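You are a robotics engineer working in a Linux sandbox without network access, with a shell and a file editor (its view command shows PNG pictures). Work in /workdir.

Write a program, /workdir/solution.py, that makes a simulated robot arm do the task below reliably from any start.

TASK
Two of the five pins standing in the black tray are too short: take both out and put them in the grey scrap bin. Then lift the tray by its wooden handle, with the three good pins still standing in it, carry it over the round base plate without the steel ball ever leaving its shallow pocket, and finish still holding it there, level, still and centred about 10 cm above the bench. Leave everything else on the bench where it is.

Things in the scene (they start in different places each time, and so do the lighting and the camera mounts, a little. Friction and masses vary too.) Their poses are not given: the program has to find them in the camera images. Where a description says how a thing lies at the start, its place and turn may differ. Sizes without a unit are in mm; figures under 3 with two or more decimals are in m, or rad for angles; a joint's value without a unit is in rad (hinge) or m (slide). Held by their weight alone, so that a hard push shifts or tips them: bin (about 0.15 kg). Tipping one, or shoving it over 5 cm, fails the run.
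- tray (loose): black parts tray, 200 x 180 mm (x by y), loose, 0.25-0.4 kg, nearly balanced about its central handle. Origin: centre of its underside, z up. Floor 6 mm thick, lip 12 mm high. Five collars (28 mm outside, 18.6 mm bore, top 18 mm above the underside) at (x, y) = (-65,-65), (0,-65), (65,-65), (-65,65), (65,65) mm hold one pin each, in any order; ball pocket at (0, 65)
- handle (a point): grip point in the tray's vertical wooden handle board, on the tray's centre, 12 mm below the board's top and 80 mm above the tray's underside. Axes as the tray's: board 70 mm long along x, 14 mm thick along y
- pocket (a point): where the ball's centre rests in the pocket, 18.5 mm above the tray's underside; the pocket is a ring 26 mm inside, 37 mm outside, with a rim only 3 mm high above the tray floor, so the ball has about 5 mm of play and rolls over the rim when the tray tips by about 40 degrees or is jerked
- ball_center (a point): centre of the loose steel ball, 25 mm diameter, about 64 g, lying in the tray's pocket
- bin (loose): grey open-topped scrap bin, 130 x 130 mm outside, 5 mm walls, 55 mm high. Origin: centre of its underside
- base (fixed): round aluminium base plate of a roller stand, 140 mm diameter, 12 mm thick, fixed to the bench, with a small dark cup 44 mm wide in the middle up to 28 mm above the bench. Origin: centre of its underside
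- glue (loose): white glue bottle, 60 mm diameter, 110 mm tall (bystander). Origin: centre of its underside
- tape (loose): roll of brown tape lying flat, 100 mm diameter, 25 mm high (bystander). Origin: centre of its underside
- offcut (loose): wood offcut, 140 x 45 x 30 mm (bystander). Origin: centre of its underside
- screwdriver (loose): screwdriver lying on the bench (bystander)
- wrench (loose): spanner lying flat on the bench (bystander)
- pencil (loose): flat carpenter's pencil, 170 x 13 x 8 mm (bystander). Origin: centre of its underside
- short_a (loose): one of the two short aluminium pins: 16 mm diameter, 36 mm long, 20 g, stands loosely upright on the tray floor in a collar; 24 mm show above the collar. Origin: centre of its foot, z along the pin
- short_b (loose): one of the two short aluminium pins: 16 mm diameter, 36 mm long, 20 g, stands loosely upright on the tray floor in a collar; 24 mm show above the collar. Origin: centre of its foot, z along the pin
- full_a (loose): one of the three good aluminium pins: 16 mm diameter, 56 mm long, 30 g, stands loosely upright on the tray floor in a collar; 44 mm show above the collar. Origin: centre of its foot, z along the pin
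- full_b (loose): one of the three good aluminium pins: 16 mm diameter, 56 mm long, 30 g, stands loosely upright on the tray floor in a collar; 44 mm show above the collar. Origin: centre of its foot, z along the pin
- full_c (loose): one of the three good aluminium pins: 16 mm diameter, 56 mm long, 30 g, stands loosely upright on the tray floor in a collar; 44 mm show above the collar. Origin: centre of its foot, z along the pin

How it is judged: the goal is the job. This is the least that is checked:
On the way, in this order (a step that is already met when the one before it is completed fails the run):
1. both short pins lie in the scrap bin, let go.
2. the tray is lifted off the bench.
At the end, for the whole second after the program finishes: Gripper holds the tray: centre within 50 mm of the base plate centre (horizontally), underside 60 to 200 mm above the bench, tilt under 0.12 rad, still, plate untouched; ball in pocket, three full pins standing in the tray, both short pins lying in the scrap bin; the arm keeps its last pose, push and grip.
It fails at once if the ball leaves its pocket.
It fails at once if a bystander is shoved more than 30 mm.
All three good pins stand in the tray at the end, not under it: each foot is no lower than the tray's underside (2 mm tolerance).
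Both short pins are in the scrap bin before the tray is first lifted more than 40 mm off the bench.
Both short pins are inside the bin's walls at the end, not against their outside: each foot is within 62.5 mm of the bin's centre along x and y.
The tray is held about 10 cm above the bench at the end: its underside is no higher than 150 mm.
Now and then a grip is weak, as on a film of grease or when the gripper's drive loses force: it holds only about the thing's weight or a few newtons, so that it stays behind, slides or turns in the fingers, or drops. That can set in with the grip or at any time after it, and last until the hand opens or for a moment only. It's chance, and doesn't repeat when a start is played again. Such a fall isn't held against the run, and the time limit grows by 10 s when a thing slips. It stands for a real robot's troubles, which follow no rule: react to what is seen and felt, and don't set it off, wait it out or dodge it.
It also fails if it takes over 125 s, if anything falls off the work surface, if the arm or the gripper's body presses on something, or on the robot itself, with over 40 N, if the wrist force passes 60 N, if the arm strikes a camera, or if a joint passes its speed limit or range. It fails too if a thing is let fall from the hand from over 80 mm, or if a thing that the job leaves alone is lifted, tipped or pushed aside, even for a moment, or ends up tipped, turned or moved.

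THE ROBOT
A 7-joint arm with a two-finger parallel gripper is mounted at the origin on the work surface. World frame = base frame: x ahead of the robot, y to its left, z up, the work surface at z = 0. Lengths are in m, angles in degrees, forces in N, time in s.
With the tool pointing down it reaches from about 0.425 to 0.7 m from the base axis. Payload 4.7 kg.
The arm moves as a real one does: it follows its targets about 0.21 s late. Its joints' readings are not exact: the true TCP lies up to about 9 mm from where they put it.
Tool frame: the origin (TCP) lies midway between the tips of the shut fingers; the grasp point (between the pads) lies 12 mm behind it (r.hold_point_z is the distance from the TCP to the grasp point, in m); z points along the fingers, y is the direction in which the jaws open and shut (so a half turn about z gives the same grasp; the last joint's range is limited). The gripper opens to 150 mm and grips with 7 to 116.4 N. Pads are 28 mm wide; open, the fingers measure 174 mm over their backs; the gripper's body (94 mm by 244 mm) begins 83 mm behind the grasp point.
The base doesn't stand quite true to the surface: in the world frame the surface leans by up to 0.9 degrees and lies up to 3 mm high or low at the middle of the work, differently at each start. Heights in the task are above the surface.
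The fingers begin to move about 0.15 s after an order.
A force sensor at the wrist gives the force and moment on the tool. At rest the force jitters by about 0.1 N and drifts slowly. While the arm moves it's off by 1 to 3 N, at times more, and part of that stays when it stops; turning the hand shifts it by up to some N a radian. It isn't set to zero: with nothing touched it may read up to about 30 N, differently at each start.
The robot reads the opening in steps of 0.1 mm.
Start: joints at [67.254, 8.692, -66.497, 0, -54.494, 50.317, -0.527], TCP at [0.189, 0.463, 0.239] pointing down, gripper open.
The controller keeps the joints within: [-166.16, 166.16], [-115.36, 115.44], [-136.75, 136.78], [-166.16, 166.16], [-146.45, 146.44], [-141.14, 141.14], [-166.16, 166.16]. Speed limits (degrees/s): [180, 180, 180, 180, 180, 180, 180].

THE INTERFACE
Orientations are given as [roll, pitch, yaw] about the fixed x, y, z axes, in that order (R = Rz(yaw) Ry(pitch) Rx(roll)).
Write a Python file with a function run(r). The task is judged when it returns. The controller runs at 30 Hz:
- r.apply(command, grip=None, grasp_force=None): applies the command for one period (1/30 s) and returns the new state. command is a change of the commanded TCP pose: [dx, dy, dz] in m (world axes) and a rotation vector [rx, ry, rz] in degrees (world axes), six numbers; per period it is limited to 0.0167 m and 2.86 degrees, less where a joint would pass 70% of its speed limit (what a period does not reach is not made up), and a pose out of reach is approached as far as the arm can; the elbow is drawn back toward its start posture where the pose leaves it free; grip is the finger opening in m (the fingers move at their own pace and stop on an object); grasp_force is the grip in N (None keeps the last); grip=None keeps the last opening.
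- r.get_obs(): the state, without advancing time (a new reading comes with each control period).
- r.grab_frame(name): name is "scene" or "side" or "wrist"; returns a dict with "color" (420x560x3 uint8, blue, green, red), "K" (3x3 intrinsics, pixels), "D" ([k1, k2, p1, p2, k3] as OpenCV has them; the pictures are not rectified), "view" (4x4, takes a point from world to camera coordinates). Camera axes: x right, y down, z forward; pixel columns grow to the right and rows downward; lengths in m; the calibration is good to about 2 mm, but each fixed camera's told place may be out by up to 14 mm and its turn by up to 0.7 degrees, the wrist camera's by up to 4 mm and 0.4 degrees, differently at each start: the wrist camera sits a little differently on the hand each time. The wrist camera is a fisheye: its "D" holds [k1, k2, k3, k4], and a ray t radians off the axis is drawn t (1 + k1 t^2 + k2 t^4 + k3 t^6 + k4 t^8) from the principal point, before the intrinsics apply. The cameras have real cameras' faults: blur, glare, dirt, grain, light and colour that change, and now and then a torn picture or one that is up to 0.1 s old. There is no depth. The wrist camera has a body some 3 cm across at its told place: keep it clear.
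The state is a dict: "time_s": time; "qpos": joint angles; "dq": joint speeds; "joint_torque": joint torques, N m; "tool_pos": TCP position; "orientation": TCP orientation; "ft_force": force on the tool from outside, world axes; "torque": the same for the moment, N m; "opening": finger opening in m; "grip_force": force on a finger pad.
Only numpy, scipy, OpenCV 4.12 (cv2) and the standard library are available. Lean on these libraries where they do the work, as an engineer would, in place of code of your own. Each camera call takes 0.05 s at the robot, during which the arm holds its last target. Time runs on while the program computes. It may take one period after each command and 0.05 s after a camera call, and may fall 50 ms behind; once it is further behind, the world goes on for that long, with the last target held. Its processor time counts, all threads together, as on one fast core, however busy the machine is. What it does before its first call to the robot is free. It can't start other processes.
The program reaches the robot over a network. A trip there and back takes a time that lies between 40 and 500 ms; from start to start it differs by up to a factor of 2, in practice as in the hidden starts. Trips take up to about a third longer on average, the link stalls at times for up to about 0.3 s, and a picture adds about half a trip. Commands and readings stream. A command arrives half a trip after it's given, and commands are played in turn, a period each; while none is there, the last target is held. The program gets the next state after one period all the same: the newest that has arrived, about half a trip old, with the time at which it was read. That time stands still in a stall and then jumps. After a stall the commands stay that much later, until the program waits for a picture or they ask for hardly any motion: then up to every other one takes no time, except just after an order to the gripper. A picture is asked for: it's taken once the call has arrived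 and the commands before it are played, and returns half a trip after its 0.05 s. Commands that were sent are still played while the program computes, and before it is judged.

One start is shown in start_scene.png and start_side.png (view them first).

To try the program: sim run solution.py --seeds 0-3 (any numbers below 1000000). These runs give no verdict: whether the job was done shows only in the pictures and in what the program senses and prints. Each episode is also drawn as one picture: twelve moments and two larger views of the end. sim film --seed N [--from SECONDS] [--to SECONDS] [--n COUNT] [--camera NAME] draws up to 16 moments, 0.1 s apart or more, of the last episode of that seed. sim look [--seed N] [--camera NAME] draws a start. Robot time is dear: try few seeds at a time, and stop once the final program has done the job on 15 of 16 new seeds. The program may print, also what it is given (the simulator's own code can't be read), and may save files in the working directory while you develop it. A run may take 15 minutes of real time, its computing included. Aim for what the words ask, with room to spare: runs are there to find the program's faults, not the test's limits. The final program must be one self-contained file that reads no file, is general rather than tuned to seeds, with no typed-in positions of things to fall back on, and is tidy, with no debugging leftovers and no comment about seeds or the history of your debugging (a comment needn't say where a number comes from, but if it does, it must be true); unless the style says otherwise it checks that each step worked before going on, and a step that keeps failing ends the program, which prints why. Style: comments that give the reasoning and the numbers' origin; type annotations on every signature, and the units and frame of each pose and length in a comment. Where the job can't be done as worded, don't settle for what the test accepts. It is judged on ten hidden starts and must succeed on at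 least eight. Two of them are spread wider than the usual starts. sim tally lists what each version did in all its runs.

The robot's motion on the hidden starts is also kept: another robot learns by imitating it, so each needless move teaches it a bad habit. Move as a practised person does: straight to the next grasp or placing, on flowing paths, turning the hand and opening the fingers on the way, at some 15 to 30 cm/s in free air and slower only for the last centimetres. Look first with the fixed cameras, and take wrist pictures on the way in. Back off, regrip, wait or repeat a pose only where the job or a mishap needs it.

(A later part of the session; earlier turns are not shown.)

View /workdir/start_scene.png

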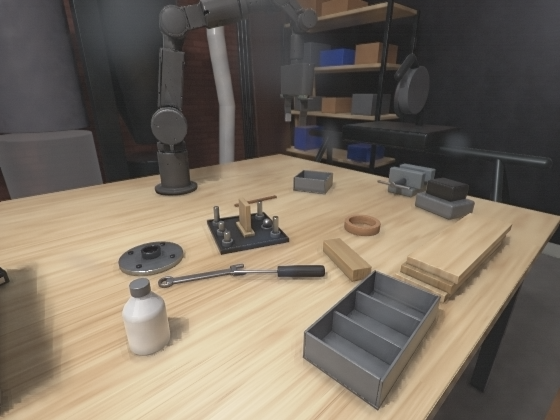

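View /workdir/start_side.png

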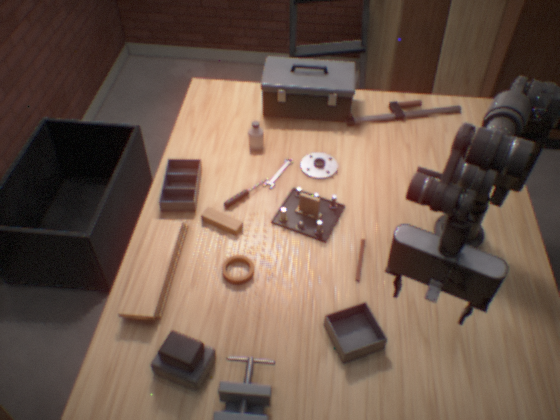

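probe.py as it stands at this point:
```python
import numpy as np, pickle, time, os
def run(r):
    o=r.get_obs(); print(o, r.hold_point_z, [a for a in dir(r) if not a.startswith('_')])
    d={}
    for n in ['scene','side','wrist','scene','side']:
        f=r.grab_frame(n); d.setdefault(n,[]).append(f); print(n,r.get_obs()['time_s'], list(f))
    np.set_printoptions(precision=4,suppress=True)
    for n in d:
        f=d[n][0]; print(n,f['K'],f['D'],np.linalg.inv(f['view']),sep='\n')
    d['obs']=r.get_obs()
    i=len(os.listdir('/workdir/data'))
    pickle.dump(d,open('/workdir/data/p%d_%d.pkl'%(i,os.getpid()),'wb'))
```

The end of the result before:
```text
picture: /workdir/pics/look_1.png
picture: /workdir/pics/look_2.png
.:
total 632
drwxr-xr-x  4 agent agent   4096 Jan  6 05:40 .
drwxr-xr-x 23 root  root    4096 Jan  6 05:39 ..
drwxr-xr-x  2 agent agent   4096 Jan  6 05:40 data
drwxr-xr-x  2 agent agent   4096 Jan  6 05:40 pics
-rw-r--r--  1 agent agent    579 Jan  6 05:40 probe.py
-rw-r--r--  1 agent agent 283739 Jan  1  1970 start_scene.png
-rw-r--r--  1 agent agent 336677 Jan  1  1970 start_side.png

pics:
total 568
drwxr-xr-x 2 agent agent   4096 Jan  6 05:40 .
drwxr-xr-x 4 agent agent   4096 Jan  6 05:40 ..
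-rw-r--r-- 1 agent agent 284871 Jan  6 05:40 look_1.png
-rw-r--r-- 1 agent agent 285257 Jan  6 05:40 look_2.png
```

```bash
cd /workdir; cat > mont.py <<'E'
import pickle,cv2,numpy as np,glob
rows=[]
for p in sorted(glob.glob('data/p*.pkl')):
    d=pickle.load(open(p,'rb'))
    rows.append(np.hstack([d[n][0]['color'] for n in ['scene','side','wrist']]))
cv2.imwrite('m.png',np.vstack(rows))
E
python mont.py; for s in 2 3 4 5 6 7 8 9 10 11 12 13; do sim look --seed $s --camera side; done; ls run pics
```

View /workdir/m.png

```text
picture: /workdir/pics/look_3.png
picture: /workdir/pics/look_4.png
picture: /workdir/pics/look_5.png
picture: /workdir/pics/look_6.png
picture: /workdir/pics/look_7.png
picture: /workdir/pics/look_8.png
picture: /workdir/pics/look_9.png
picture: /workdir/pics/look_10.png
picture: /workdir/pics/look_11.png
picture: /workdir/pics/look_12.png
picture: /workdir/pics/look_13.png
picture: /workdir/pics/look_14.png
pics:
look_1.png
look_10.png
look_11.png
look_12.png
look_13.png
look_14.png
look_2.png
look_3.png
look_4.png
look_5.png
look_6.png
look_7.png
look_8.png
look_9.png
ls: cannot access 'run': No such file or directory
```

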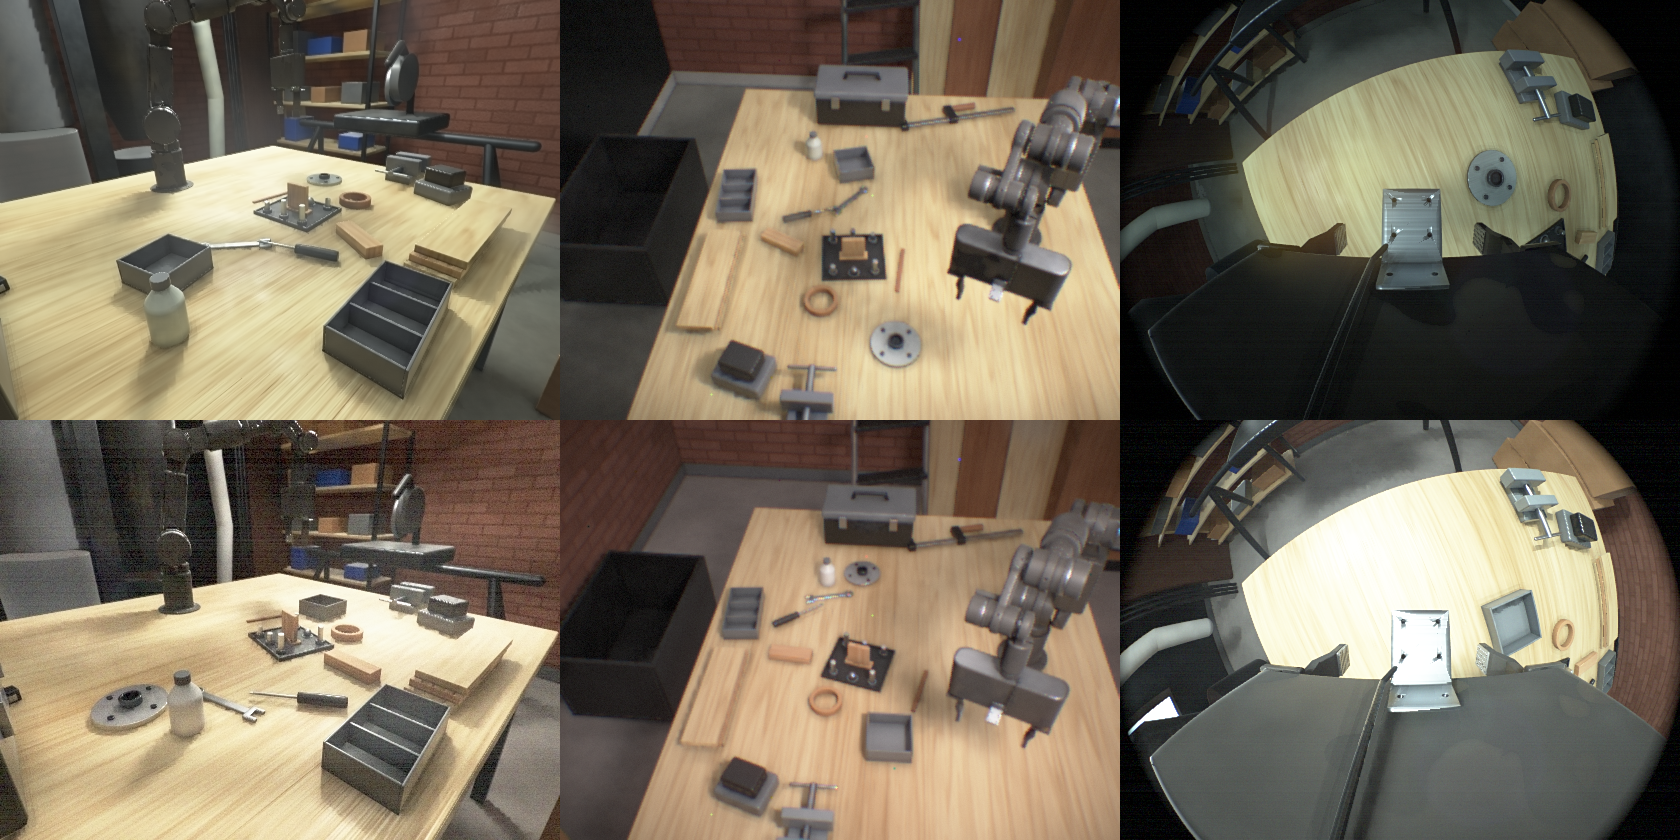

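```bash
cd /workdir; python -c "
import cv2,numpy as np
im=[cv2.imread('pics/look_%d.png'%i) for i in range(3,15)]
print(im[0].shape)
cv2.imwrite('m.png',np.vstack([np.hstack(im[i:i+3]) for i in range(0,12,3)]))
import pickle,glob
d=pickle.load(open(sorted(glob.glob('data/p*'))[0],'rb'))
cv2.imwrite('m2.png',cv2.resize(d['wrist'][0]['color'],None,fx=2.5,fy=2.5,interpolation=cv2.INTER_CUBIC))
"
```

View /workdir/m.png

View /workdir/m2.png

```text
(420, 560, 3)
```

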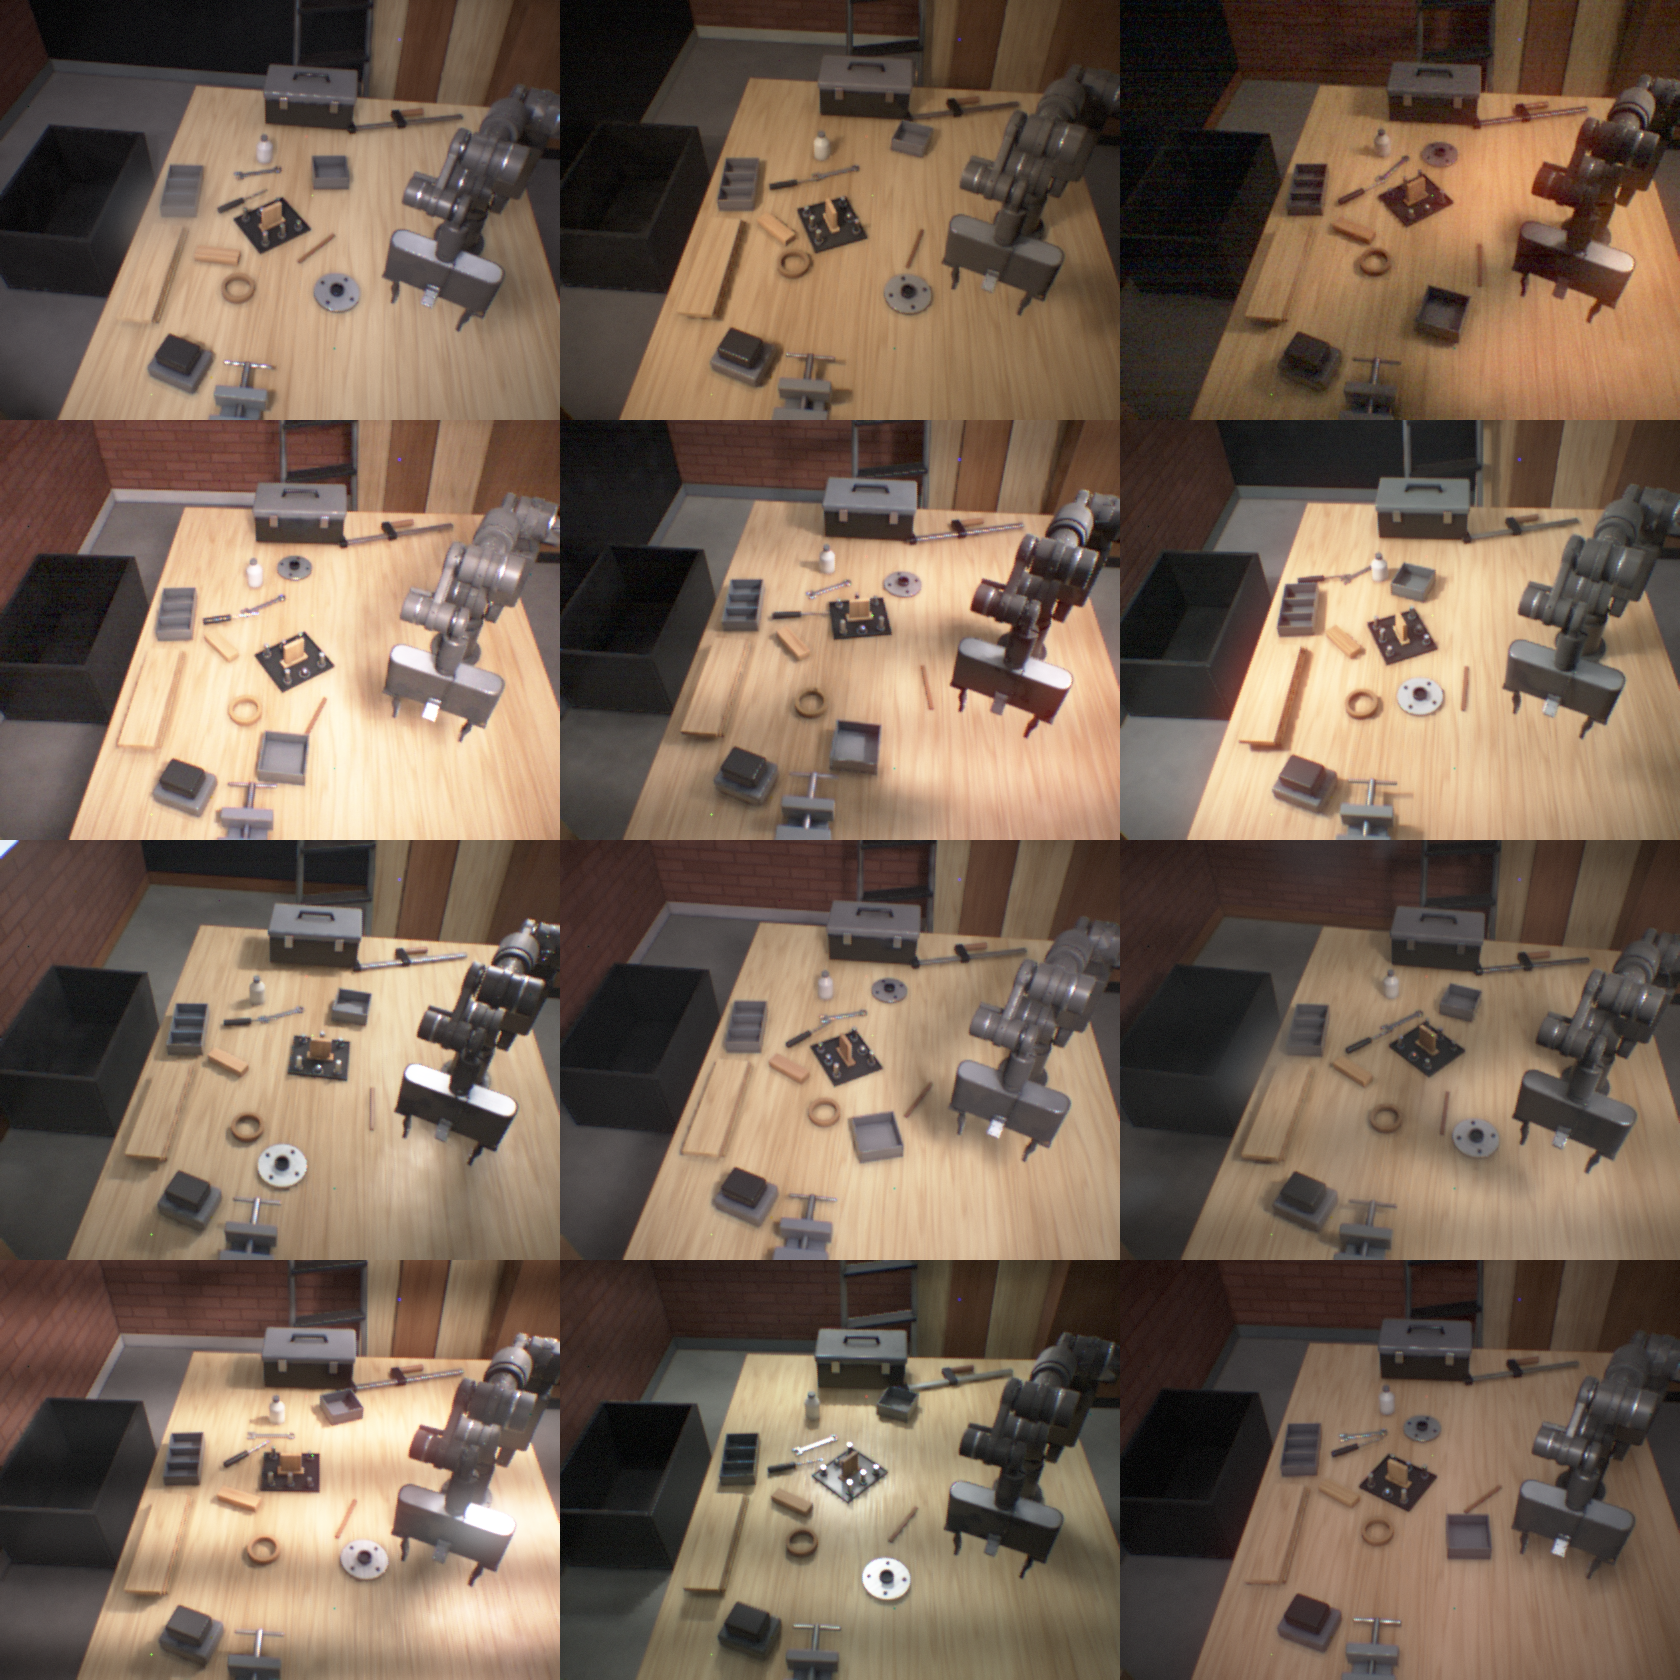

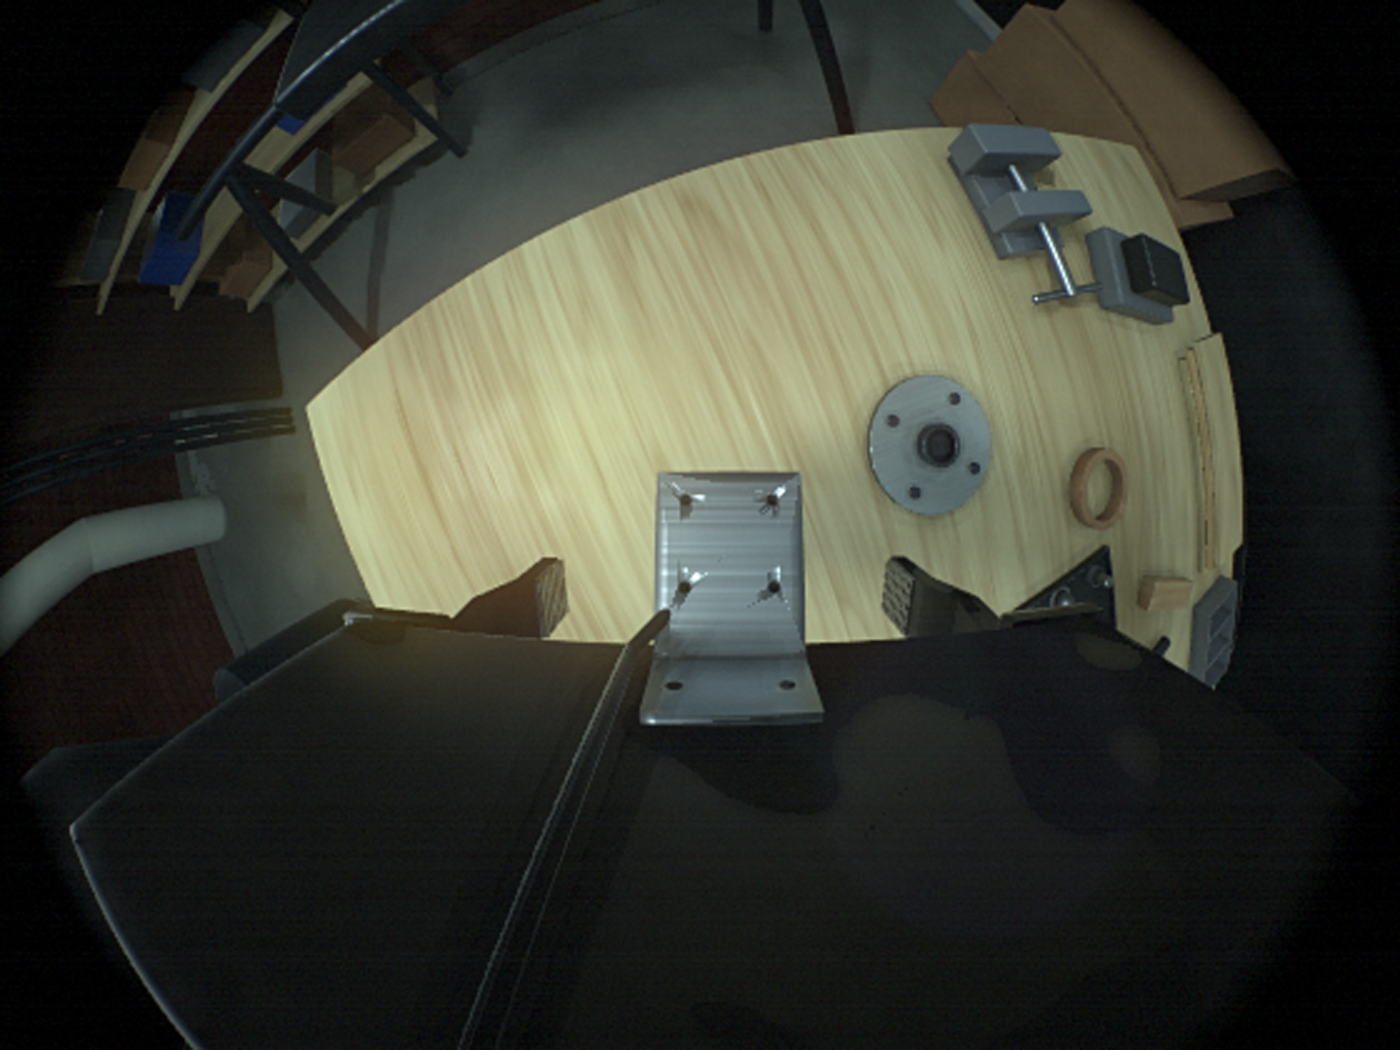

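```bash
cd /workdir; rm data/*; cat > probe.py <<'E'
import numpy as np, pickle, time, os
from scipy.spatial.transform import Rotation as Ro
def run(r):
    o=r.get_obs()
    fr=[];log=[]
    def grab(n):
        f=dict(r.grab_frame(n)); f['name']=n; f['obs']=r.get_obs(); fr.append(f)
    for n in ['side','scene','wrist']: grab(n)
    st={'p':o['tool_pos'].copy(),'R':Ro.from_euler('xyz',o['orientation'],degrees=True)}
    def go(p,yaw,T,g=None,hold=8):
        p0=st['p'].copy();R0=st['R'];rv=(Ro.from_euler('xyz',[180,0,yaw],degrees=True)*R0.inv()).as_rotvec()
        n=int(T*30)
        for i in range(1,n+1+hold):
            u=min(i/n,1);s=u**3*(10-15*u+6*u*u)
            q=p0+s*(np.array(p)-p0);R=Ro.from_rotvec(s*rv)*R0
            o=r.apply(np.r_[q-st['p'],(R*st['R'].inv()).as_rotvec(degrees=True)],grip=g)
            st['p']=q;st['R']=R;log.append((q,R.as_euler('xyz',degrees=True),g,o))
    go([0.47,0.16,0.16],-180,2.2,0.04); grab('wrist')
    go([0.50,0.0,0.14],-230,1.4,0.04); grab('wrist')
    if len(os.listdir('/workdir/data'))<2:
        go([0.62,-0.25,0.2],-225,2,0.04); grab('scene');grab('side');grab('wrist')
        go([0.62,-0.25,0.2],-135,2,0.0,20); grab('scene');grab('side');grab('wrist')
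    pickle.dump((fr,log),open('/workdir/data/p%03d.pkl'%len(os.listdir('/workdir/data')),'wb'))
E
sim run probe.py --seeds 0; sim run probe.py --seeds 4
cat > a.py <<'E'
import pickle,cv2,numpy as np,glob
from scipy.spatial.transform import Rotation as Ro
np.set_printoptions(precision=4,suppress=True,linewidth=200)
for p in sorted(glob.glob('data/p*')):
    fr,log=pickle.load(open(p,'rb'))
    for f in fr:
        if f['name']=='wrist':
            o=f['obs'];T=np.eye(4);T[:3,:3]=Ro.from_euler('xyz',o['orientation'],degrees=True).as_matrix();T[:3,3]=o['tool_pos']
            M=np.linalg.inv(T)@np.linalg.inv(f['view']);print(M[:3,3],Ro.from_matrix(M[:3,:3]).as_euler('xyz',degrees=True),o['tool_pos'],o['orientation'],o['qpos'],o['opening'])
fr,log=pickle.load(open('data/p000.pkl','rb'))
for q,e,g,o in log[::3]: print('%.2f'%o['time_s'],q,o['tool_pos'],o['orientation'],o['ft_force'],o['opening'],round(o['grip_force'],1))
up=lambda i:cv2.resize(i,None,fx=1.5,fy=1.5,interpolation=cv2.INTER_CUBIC)
cv2.imwrite('m.png',np.vstack([np.hstack([up(fr[i]['color']) for i in r]) for r in [(3,4),(5,8),(7,10)]]))
E
python a.py
```

View /workdir/m.png

```text
seed 0: ran (16.54 s)
  peaks (forces smoothed over 0.04 s; joint_speed as a share of its limit): {'wrist_N': 4.39, 'joint_speed': 0.47}
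seed 0 drawn, picture: /workdir/pics/film_3_0.png
1 run
seed 4: ran (14.71 s)
  peaks (forces smoothed over 0.04 s; joint_speed as a share of its limit): {'wrist_N': 3.14, 'joint_speed': 0.47}
seed 4 drawn, picture: /workdir/pics/film_4_4.png
1 run
[-0.0708  0.004  -0.2008] [-12.8842   0.0403 -89.9871] [0.1858 0.4612 0.2347] [ 179.7484   -0.7536 -112.0959] [ 67.3043   9.0724 -66.4983   0.2525 -54.7865  50.3989  -0.5336] 0.14994000000000002
[-0.0702  0.0039 -0.2007] [-12.9394   0.0593 -90.0423] [0.4729 0.162  0.1639] [-179.7433    0.7343  179.9461] [ 18.8228   7.9973 -77.1789  -0.4818 -52.4034  41.8086  18.8404] 0.040005
[-0.0705  0.0041 -0.2011] [-12.8723   0.0212 -90.0909] [0.5041 0.0018 0.1448] [-179.8171    0.883   129.8888] [  0.3946   9.1639 -78.4762  -0.7982 -51.5378  40.4015  50.4772] 0.040005
[-0.0708  0.004  -0.2007] [-12.8895   0.0424 -89.9862] [ 0.6234 -0.2481  0.2039] [-179.7796    0.7536  134.8887] [-21.7687  37.0102 -37.0926  -0.5194 -41.6728  63.6193  23.2044] 0.040005
[-0.0708  0.004  -0.2007] [-12.893    0.0314 -89.9909] [ 0.6233 -0.2483  0.2039] [-179.7564    0.7636 -135.114 ] [-22.5137  36.9197 -37.3764   0.6334 -40.9262  64.2586 -67.2294] 0.00042
[-0.0708  0.004  -0.2008] [-12.8848   0.0413 -89.9905] [0.1837 0.4622 0.2348] [ 179.7479   -0.7284 -111.8333] [ 67.5667   9.068  -66.4976   0.2533 -54.7909  50.3743  -0.5337] 0.14994000000000002
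[-0.0702  0.0038 -0.2007] [-12.9624   0.0685 -90.0077] [0.4751 0.1611 0.1639] [-179.7579    0.7444  179.6602] [ 18.6313   8.2715 -76.8885  -0.4722 -52.3228  41.8918  18.9354] 0.040005
[-0.0706  0.0042 -0.2011] [-12.8739   0.0307 -90.1751] [0.5062 0.0006 0.1447] [-179.8132    0.8484  129.6501] [  0.2336   9.5047 -78.1221  -0.7745 -51.436   40.5427  50.5555] 0.040005
[-0.0708  0.004  -0.2008] [-12.8873   0.0405 -89.99  ] [ 0.6254 -0.2493  0.2039] [-179.7393    0.7491  134.6137] [-21.7727  37.5122 -36.4281  -0.5592 -41.409   64.068   23.4633] 0.040005
[-0.0708  0.004  -0.2007] [-12.8878   0.0407 -89.9928] [ 0.6255 -0.2493  0.2039] [-179.7438    0.7476 -135.388 ] [-22.5118  37.3975 -36.7574   0.6109 -40.6183  64.6993 -66.958 ] 0.00042
1.46 [0.1858 0.4611 0.2346] [0.1858 0.4612 0.2348] [ 179.7469   -0.751  -112.0986] [ 3.0066  5.2702 -9.4161] 0.14994000000000002 0.0
1.61 [0.1863 0.4605 0.2345] [0.1858 0.4612 0.2347] [ 179.7457   -0.7509 -112.0964] [ 3.1113  5.3671 -9.1463] 0.14994000000000002 0.0
1.71 [0.1886 0.4581 0.2339] [0.1858 0.4612 0.2348] [ 179.7456   -0.751  -112.0994] [ 3.1384  5.3571 -9.1287] 0.14994000000000002 0.0
1.82 [0.1935 0.4529 0.2326] [0.1858 0.4612 0.2348] [ 179.7469   -0.7498 -112.0967] [ 3.1505  5.2825 -9.2901] 0.14994000000000002 0.0
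1.89 [0.2016 0.4444 0.2305] [0.1858 0.4612 0.2347] [ 179.7472   -0.7496 -112.0956] [ 3.1999  5.4049 -9.1486] 0.14994000000000002 0.0
1.98 [0.213  0.4323 0.2275] [0.1858 0.4612 0.2347] [ 179.7475   -0.7532 -112.0973] [ 3.1209  5.238  -9.252 ] 0.148365 0.0
2.08 [0.2277 0.4168 0.2236] [0.1858 0.4612 0.2348] [ 179.7456   -0.7514 -112.1013] [ 3.041   5.421  -9.3497] 0.131355 0.0
2.18 [0.2454 0.3979 0.219 ] [0.1866 0.4615 0.2365] [ 179.7496   -0.4647 -112.3719] [  2.2933   5.8025 -10.0536] 0.10815000000000001 0.0
2.27 [0.2658 0.3764 0.2136] [0.1911 0.4609 0.2387] [ 179.7948    0.1744 -113.0608] [ 1.9521  6.7608 -7.4404] 0.08988 0.0
2.42 [0.2881 0.3527 0.2077] [0.2045 0.4498 0.2358] [ 179.9422    0.4055 -115.8069] [ 2.637   6.7967 -8.9539] 0.05691 0.0
2.47 [0.3118 0.3276 0.2015] [0.2101 0.4441 0.2343] [ 179.9696    0.4221 -117.0666] [ 2.5717  6.8905 -8.896 ] 0.046725 0.0
2.57 [0.3359 0.302  0.1952] [0.2229 0.43   0.2308] [-179.9918    0.3361 -120.0904] [ 2.5634  5.8674 -8.7595] 0.040845 0.0
2.70 [0.3599 0.2767 0.1889] [0.2449 0.4076 0.2254] [-179.959     0.4099 -125.196 ] [  2.48     6.9526 -10.1321] 0.040005 0.0
2.82 [0.3827 0.2525 0.1829] [0.2678 0.3837 0.2196] [-179.9028    0.4548 -130.5482] [ 3.9154  5.7891 -9.3716] 0.040005 0.0
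2.92 [0.4038 0.2301 0.1774] [0.2883 0.3607 0.2151] [-179.8264    0.2519 -135.3198] [ 5.2358  4.6863 -9.3375] 0.040005 0.0
2.99 [0.4225 0.2103 0.1725] [0.2985 0.3486 0.2123] [-179.7968    0.1854 -137.9494] [ 0.3086  6.6572 -8.5453] 0.040005 0.0
3.07 [0.4383 0.1936 0.1683] [0.3101 0.3355 0.2084] [-179.781     0.1846 -140.9813] [ 2.6422  6.7742 -8.7702] 0.040005 0.0
3.20 [0.4508 0.1804 0.165 ] [0.3391 0.3031 0.2003] [-179.7553    0.0813 -147.8982] [ 3.3844  4.9211 -9.7044] 0.040005 0.0
3.32 [0.4599 0.1707 0.1626] [0.3656 0.274  0.1955] [-179.7316    0.3258 -154.3589] [ 4.4431  3.2498 -8.2627] 0.040005 0.0
3.39 [0.4658 0.1644 0.1611] [0.3824 0.2566 0.1917] [-179.7412    0.4826 -158.3463] [ 3.003   4.4845 -8.9238] 0.040005 0.0
3.52 [0.4689 0.1612 0.1603] [0.4072 0.2283 0.1841] [-179.7077    0.4545 -164.5614] [ 4.9275  5.5298 -9.7024] 0.040005 0.0
3.58 [0.4699 0.1601 0.16  ] [0.4168 0.2154 0.1796] [-179.651     0.2642 -167.2385] [ 4.4139  4.3746 -9.568 ] 0.040005 0.0
3.67 [0.47 0.16 0.16] [0.4304 0.196  0.1731] [-179.5437   -0.0361 -171.1461] [  3.4813   3.8858 -10.3127] 0.040005 0.0
3.80 [0.47 0.16 0.16] [0.4472 0.1772 0.1684] [-179.4986    0.0428 -175.3123] [ 5.0563  3.0515 -8.8748] 0.040005 0.0
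3.87 [0.47 0.16 0.16] [0.4538 0.1705 0.1667] [-179.5152    0.0834 -176.9026] [ 4.1439  4.0535 -9.9727] 0.040005 0.0
4.58 [0.47   0.1598 0.16  ] [0.4729 0.1621 0.1639] [-179.7468    0.7398  179.9428] [ 3.8817  4.6435 -9.4592] 0.040005 0.0
4.72 [0.4704 0.1578 0.1597] [0.473  0.1621 0.1639] [-179.7485    0.7496  179.9378] [ 3.8045  4.6702 -9.4795] 0.040005 0.0
4.76 [0.4715 0.1519 0.159 ] [0.4731 0.1621 0.1639] [-179.7498    0.7523  179.933 ] [ 3.6861  4.5901 -9.5394] 0.040005 0.0
4.92 [0.4735 0.1414 0.1577] [0.4732 0.1619 0.1639] [-179.752     0.7584  179.9115] [ 3.6647  4.6118 -9.4892] 0.040005 0.0
5.04 [0.4763 0.1264 0.1558] [0.4732 0.1618 0.1639] [-179.753     0.7627  179.8919] [ 3.4931  4.4187 -9.4888] 0.040005 0.0
5.08 [0.4798 0.1079 0.1535] [0.4733 0.1618 0.1639] [-179.7531    0.76    179.8809] [ 3.6428  4.6075 -9.4658] 0.040005 0.0
5.24 [0.4837 0.0871 0.1509] [0.4736 0.1616 0.1639] [-179.7686    0.7951  179.4662] [ 3.6341  4.3683 -9.1986] 0.040005 0.0
5.34 [0.4877 0.0658 0.1482] [0.4741 0.1614 0.1639] [-179.8493    0.8569  178.5378] [ 2.0984  9.3584 -9.2758] 0.040005 0.0
5.42 [0.4914 0.0456 0.1457] [0.4772 0.1544 0.1639] [-179.8415    0.9829  176.615 ] [  3.5771   4.7338 -10.1584] 0.040005 0.0
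5.51 [0.4947 0.0281 0.1435] [0.4803 0.1439 0.1627] [-179.8763    1.0204  173.3735] [ 3.4986  4.9635 -8.9059] 0.040005 0.0
5.62 [0.4973 0.0146 0.1418] [0.4839 0.126  0.1602] [-179.8763    0.9562  167.9472] [ 3.5721  4.9821 -9.3412] 0.040005 0.0
5.73 [0.4989 0.0057 0.1407] [0.487  0.1091 0.1581] [-179.8625    0.9258  162.7334] [ 4.2951  5.2909 -7.7634] 0.040005 0.0
5.85 [0.4998 0.0012 0.1401] [0.4911 0.0877 0.156 ] [-179.9213    0.9352  156.0421] [ 4.0487  4.2765 -9.8149] 0.040005 0.0
5.92 [0.5  0.   0.14] [0.494  0.0744 0.1555] [-179.9882    1.0518  151.9526] [ 4.549   3.4892 -8.724 ] 0.040005 0.0
6.03 [0.5  0.   0.14] [0.4988 0.0517 0.1544] [179.8767   1.2181 144.9482] [ 4.6014  3.6879 -8.4575] 0.040005 0.0
6.12 [0.5  0.   0.14] [0.5009 0.0371 0.1523] [179.898    1.1469 140.475 ] [ 3.5084  3.8146 -9.2468] 0.040005 0.0
6.22 [0.5  0.   0.14] [0.5027 0.0214 0.1497] [179.951    1.0633 135.951 ] [ 3.6508  1.9882 -8.8558] 0.040005 0.0
6.89 [ 0.5001 -0.0003  0.1401] [0.5041 0.0018 0.1447] [-179.8098    0.8791  129.8886] [ 3.4764  3.8593 -8.9843] 0.040005 0.0
6.98 [ 0.501  -0.0021  0.1405] [0.5042 0.0017 0.1447] [-179.8099    0.879   129.8852] [ 3.3385  4.0499 -9.1436] 0.040005 0.0
7.07 [ 0.5032 -0.0067  0.1416] [0.5042 0.0017 0.1447] [-179.809     0.8779  129.8831] [ 3.3756  3.972  -9.1787] 0.040005 0.0
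7.17 [ 0.507  -0.0145  0.1435] [0.5042 0.0017 0.1447] [-179.8098    0.8775  129.8845] [ 3.2847  4.1429 -9.3376] 0.040005 0.0
7.28 [ 0.5124 -0.0259  0.1462] [0.5042 0.0017 0.1446] [-179.8084    0.8776  129.8874] [ 3.5284  4.0793 -9.1222] 0.040005 0.0
7.38 [ 0.5196 -0.0408  0.1498] [0.5042 0.0018 0.1444] [-179.7941    0.8656  129.928 ] [ 3.6916  3.9026 -9.2855] 0.040005 0.0
7.43 [ 0.5282 -0.0588  0.1541] [0.5042 0.0018 0.1443] [-179.7875    0.8612  129.9974] [ 3.5101  3.77   -9.1041] 0.040005 0.0
7.58 [ 0.5381 -0.0794  0.159 ] [0.5042 0.0018 0.1427] [-179.6744    0.7178  130.4025] [ 4.3138  7.5102 -9.2284] 0.040005 0.0
7.68 [ 0.5488 -0.1017  0.1644] [ 0.5041 -0.0054  0.1419] [-179.351     0.4458  130.3514] [  1.9463   4.4788 -10.2048] 0.040005 0.0
7.78 [ 0.56  -0.125  0.17 ] [ 0.5096 -0.0141  0.1453] [-179.5262    0.6014  130.4056] [ 3.359   4.6832 -9.2252] 0.040005 0.0
7.88 [ 0.5712 -0.1483  0.1756] [ 0.5168 -0.0276  0.1496] [-179.6186    0.6886  130.5688] [ 3.2132  4.8473 -8.6031] 0.040005 0.0
7.99 [ 0.5819 -0.1706  0.181 ] [ 0.5253 -0.0446  0.1541] [-179.6497    0.7298  130.8444] [ 2.2868  3.6603 -9.5207] 0.040005 0.0
8.08 [ 0.5918 -0.1912  0.1859] [ 0.5333 -0.0614  0.1581] [-179.6311    0.7282  131.1526] [ 3.4473  4.896  -9.0716] 0.040005 0.0
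8.18 [ 0.6004 -0.2092  0.1902] [ 0.5433 -0.0818  0.163 ] [-179.6313    0.7242  131.5398] [ 3.2087  4.193  -9.1713] 0.040005 0.0
8.22 [ 0.6076 -0.2241  0.1938] [ 0.5477 -0.0906  0.1651] [-179.6506    0.7043  131.7158] [ 2.9274  4.4813 -8.4912] 0.040005 0.0
8.37 [ 0.613  -0.2355  0.1965] [ 0.5632 -0.1225  0.1727] [-179.6574    0.696   132.3355] [ 3.0907  2.5731 -9.4861] 0.040005 0.0
8.48 [ 0.6168 -0.2433  0.1984] [ 0.5759 -0.1491  0.179 ] [-179.6583    0.695   132.8403] [ 3.3625  3.246  -8.3609] 0.040005 0.0
8.58 [ 0.619  -0.2479  0.1995] [ 0.5863 -0.171   0.1841] [-179.6538    0.6899  133.2538] [  3.88     3.5234 -10.1304] 0.040005 0.0
8.68 [ 0.6199 -0.2497  0.1999] [ 0.5949 -0.1894  0.1883] [-179.6539    0.6835  133.6041] [ 4.3375  2.7142 -9.7101] 0.040005 0.0
8.76 [ 0.62 -0.25  0.2 ] [ 0.6018 -0.2046  0.1917] [-179.6534    0.6795  133.8705] [ 5.3538  3.6931 -9.1258] 0.040005 0.0
8.85 [ 0.62 -0.25  0.2 ] [ 0.608  -0.2193  0.1948] [-179.6519    0.6682  134.0669] [ 3.2963  3.7759 -9.7529] 0.040005 0.0
8.96 [ 0.62 -0.25  0.2 ] [ 0.6132 -0.2343  0.1977] [-179.6527    0.6633  134.141 ] [ 3.6556  2.4779 -9.1568] 0.040005 0.0
10.80 [ 0.62 -0.25  0.2 ] [ 0.6234 -0.2481  0.2039] [-179.7804    0.7559  134.8883] [ 3.7675  3.8159 -9.1961] 0.040005 0.0
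10.95 [ 0.62 -0.25  0.2 ] [ 0.6233 -0.2481  0.2039] [-179.7777    0.7495  134.8855] [ 3.7779  3.8125 -9.0712] 0.040005 0.0
11.03 [ 0.62 -0.25  0.2 ] [ 0.6234 -0.2481  0.2039] [-179.7796    0.7519  134.8855] [ 3.7101  3.8865 -9.0147] 0.040005 0.0
11.13 [ 0.62 -0.25  0.2 ] [ 0.6234 -0.2481  0.2039] [-179.7789    0.7485  134.886 ] [ 3.887   3.5717 -9.1967] 0.040005 0.0
11.24 [ 0.62 -0.25  0.2 ] [ 0.6234 -0.2481  0.2039] [-179.7806    0.7525  134.8848] [ 3.8401  3.8004 -9.2699] 0.040005 0.0
11.34 [ 0.62 -0.25  0.2 ] [ 0.6234 -0.2481  0.2039] [-179.7783    0.7491  134.9635] [ 3.6999  3.9634 -9.2863] 0.03255 0.0
11.46 [ 0.62 -0.25  0.2 ] [ 0.6238 -0.2483  0.2041] [-179.7936    0.8007  135.4648] [ 4.192   3.6091 -9.1955] 0.009135 0.0
11.56 [ 0.62 -0.25  0.2 ] [ 0.6237 -0.2483  0.204 ] [-179.773     0.788   136.6329] [ 3.4985  3.8442 -9.1396] 0.001155 0.0
11.64 [ 0.62 -0.25  0.2 ] [ 0.624  -0.2484  0.2042] [-179.7658    0.8229  138.338 ] [ 3.499   3.5561 -8.2872] 0.00042 0.0
11.72 [ 0.62 -0.25  0.2 ] [ 0.6241 -0.2486  0.2042] [-179.7422    0.8322  140.3161] [ 4.1206  3.6815 -8.8455] 0.00042 0.0
11.84 [ 0.62 -0.25  0.2 ] [ 0.6241 -0.2491  0.2043] [-179.7008    0.8501  143.8258] [ 3.5714  3.3981 -9.2034] 0.00042 0.0
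11.94 [ 0.62 -0.25  0.2 ] [ 0.6242 -0.2496  0.2043] [-179.6403    0.8485  148.2737] [ 4.4609  3.9691 -9.3703] 0.00042 0.0
12.05 [ 0.62 -0.25  0.2 ] [ 0.6241 -0.2503  0.2044] [-179.5492    0.8348  154.5783] [ 3.7283  4.492  -9.9721] 0.00042 0.0
12.15 [ 0.62 -0.25  0.2 ] [ 0.6241 -0.2509  0.2044] [-179.4788    0.8016  161.5045] [ 4.8612  4.2551 -9.439 ] 0.00042 0.0
12.25 [ 0.62 -0.25  0.2 ] [ 0.6243 -0.2509  0.2044] [-179.4875    0.7733  169.191 ] [ 3.7545  5.5525 -9.2701] 0.00042 0.0
12.34 [ 0.62 -0.25  0.2 ] [ 0.6245 -0.251   0.2045] [-179.4793    0.7581  176.6554] [ 3.8835  5.1772 -8.85  ] 0.00042 0.0
12.44 [ 0.62 -0.25  0.2 ] [ 0.6247 -0.251   0.2045] [-179.4637    0.7535 -175.0074] [ 3.1701  5.5741 -8.7919] 0.00042 0.0
12.53 [ 0.62 -0.25  0.2 ] [ 0.6249 -0.2511  0.2045] [-179.4379    0.7492 -167.4651] [ 3.6011  6.4529 -8.8813] 0.00042 0.0
12.65 [ 0.62 -0.25  0.2 ] [ 0.6249 -0.2512  0.2047] [-179.4012    0.739  -158.5521] [ 4.0845  5.3491 -8.8968] 0.00042 0.0
12.75 [ 0.62 -0.25  0.2 ] [ 0.6245 -0.251   0.2046] [-179.4396    0.6743 -152.3125] [ 2.8551  5.1559 -8.581 ] 0.00042 0.0
12.84 [ 0.62 -0.25  0.2 ] [ 0.6242 -0.2509  0.2047] [-179.4575    0.642  -147.319 ] [ 3.0115  5.3172 -8.9739] 0.00042 0.0
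12.92 [ 0.62 -0.25  0.2 ] [ 0.624  -0.2508  0.2047] [-179.4722    0.6216 -143.8203] [ 3.361   4.8761 -9.541 ] 0.00042 0.0
12.97 [ 0.62 -0.25  0.2 ] [ 0.6238 -0.2507  0.2047] [-179.4864    0.6068 -141.8192] [ 3.8394  5.0871 -8.5468] 0.00042 0.0
13.08 [ 0.62 -0.25  0.2 ] [ 0.6236 -0.2506  0.2048] [-179.5001    0.591  -138.2717] [ 4.028   5.6894 -8.7728] 0.00042 0.0
13.25 [ 0.62 -0.25  0.2 ] [ 0.6237 -0.2502  0.2048] [-179.5358    0.6408 -135.8107] [ 3.19    5.3258 -9.4301] 0.00042 0.0
13.32 [ 0.62 -0.25  0.2 ] [ 0.6239 -0.2497  0.2049] [-179.5576    0.6933 -135.4034] [ 3.0703  4.9896 -9.2878] 0.00042 0.0
13.43 [ 0.62 -0.25  0.2 ] [ 0.6241 -0.2493  0.2049] [-179.5688    0.7498 -135.1584] [ 2.6338  5.6219 -9.0306] 0.00042 0.0
```

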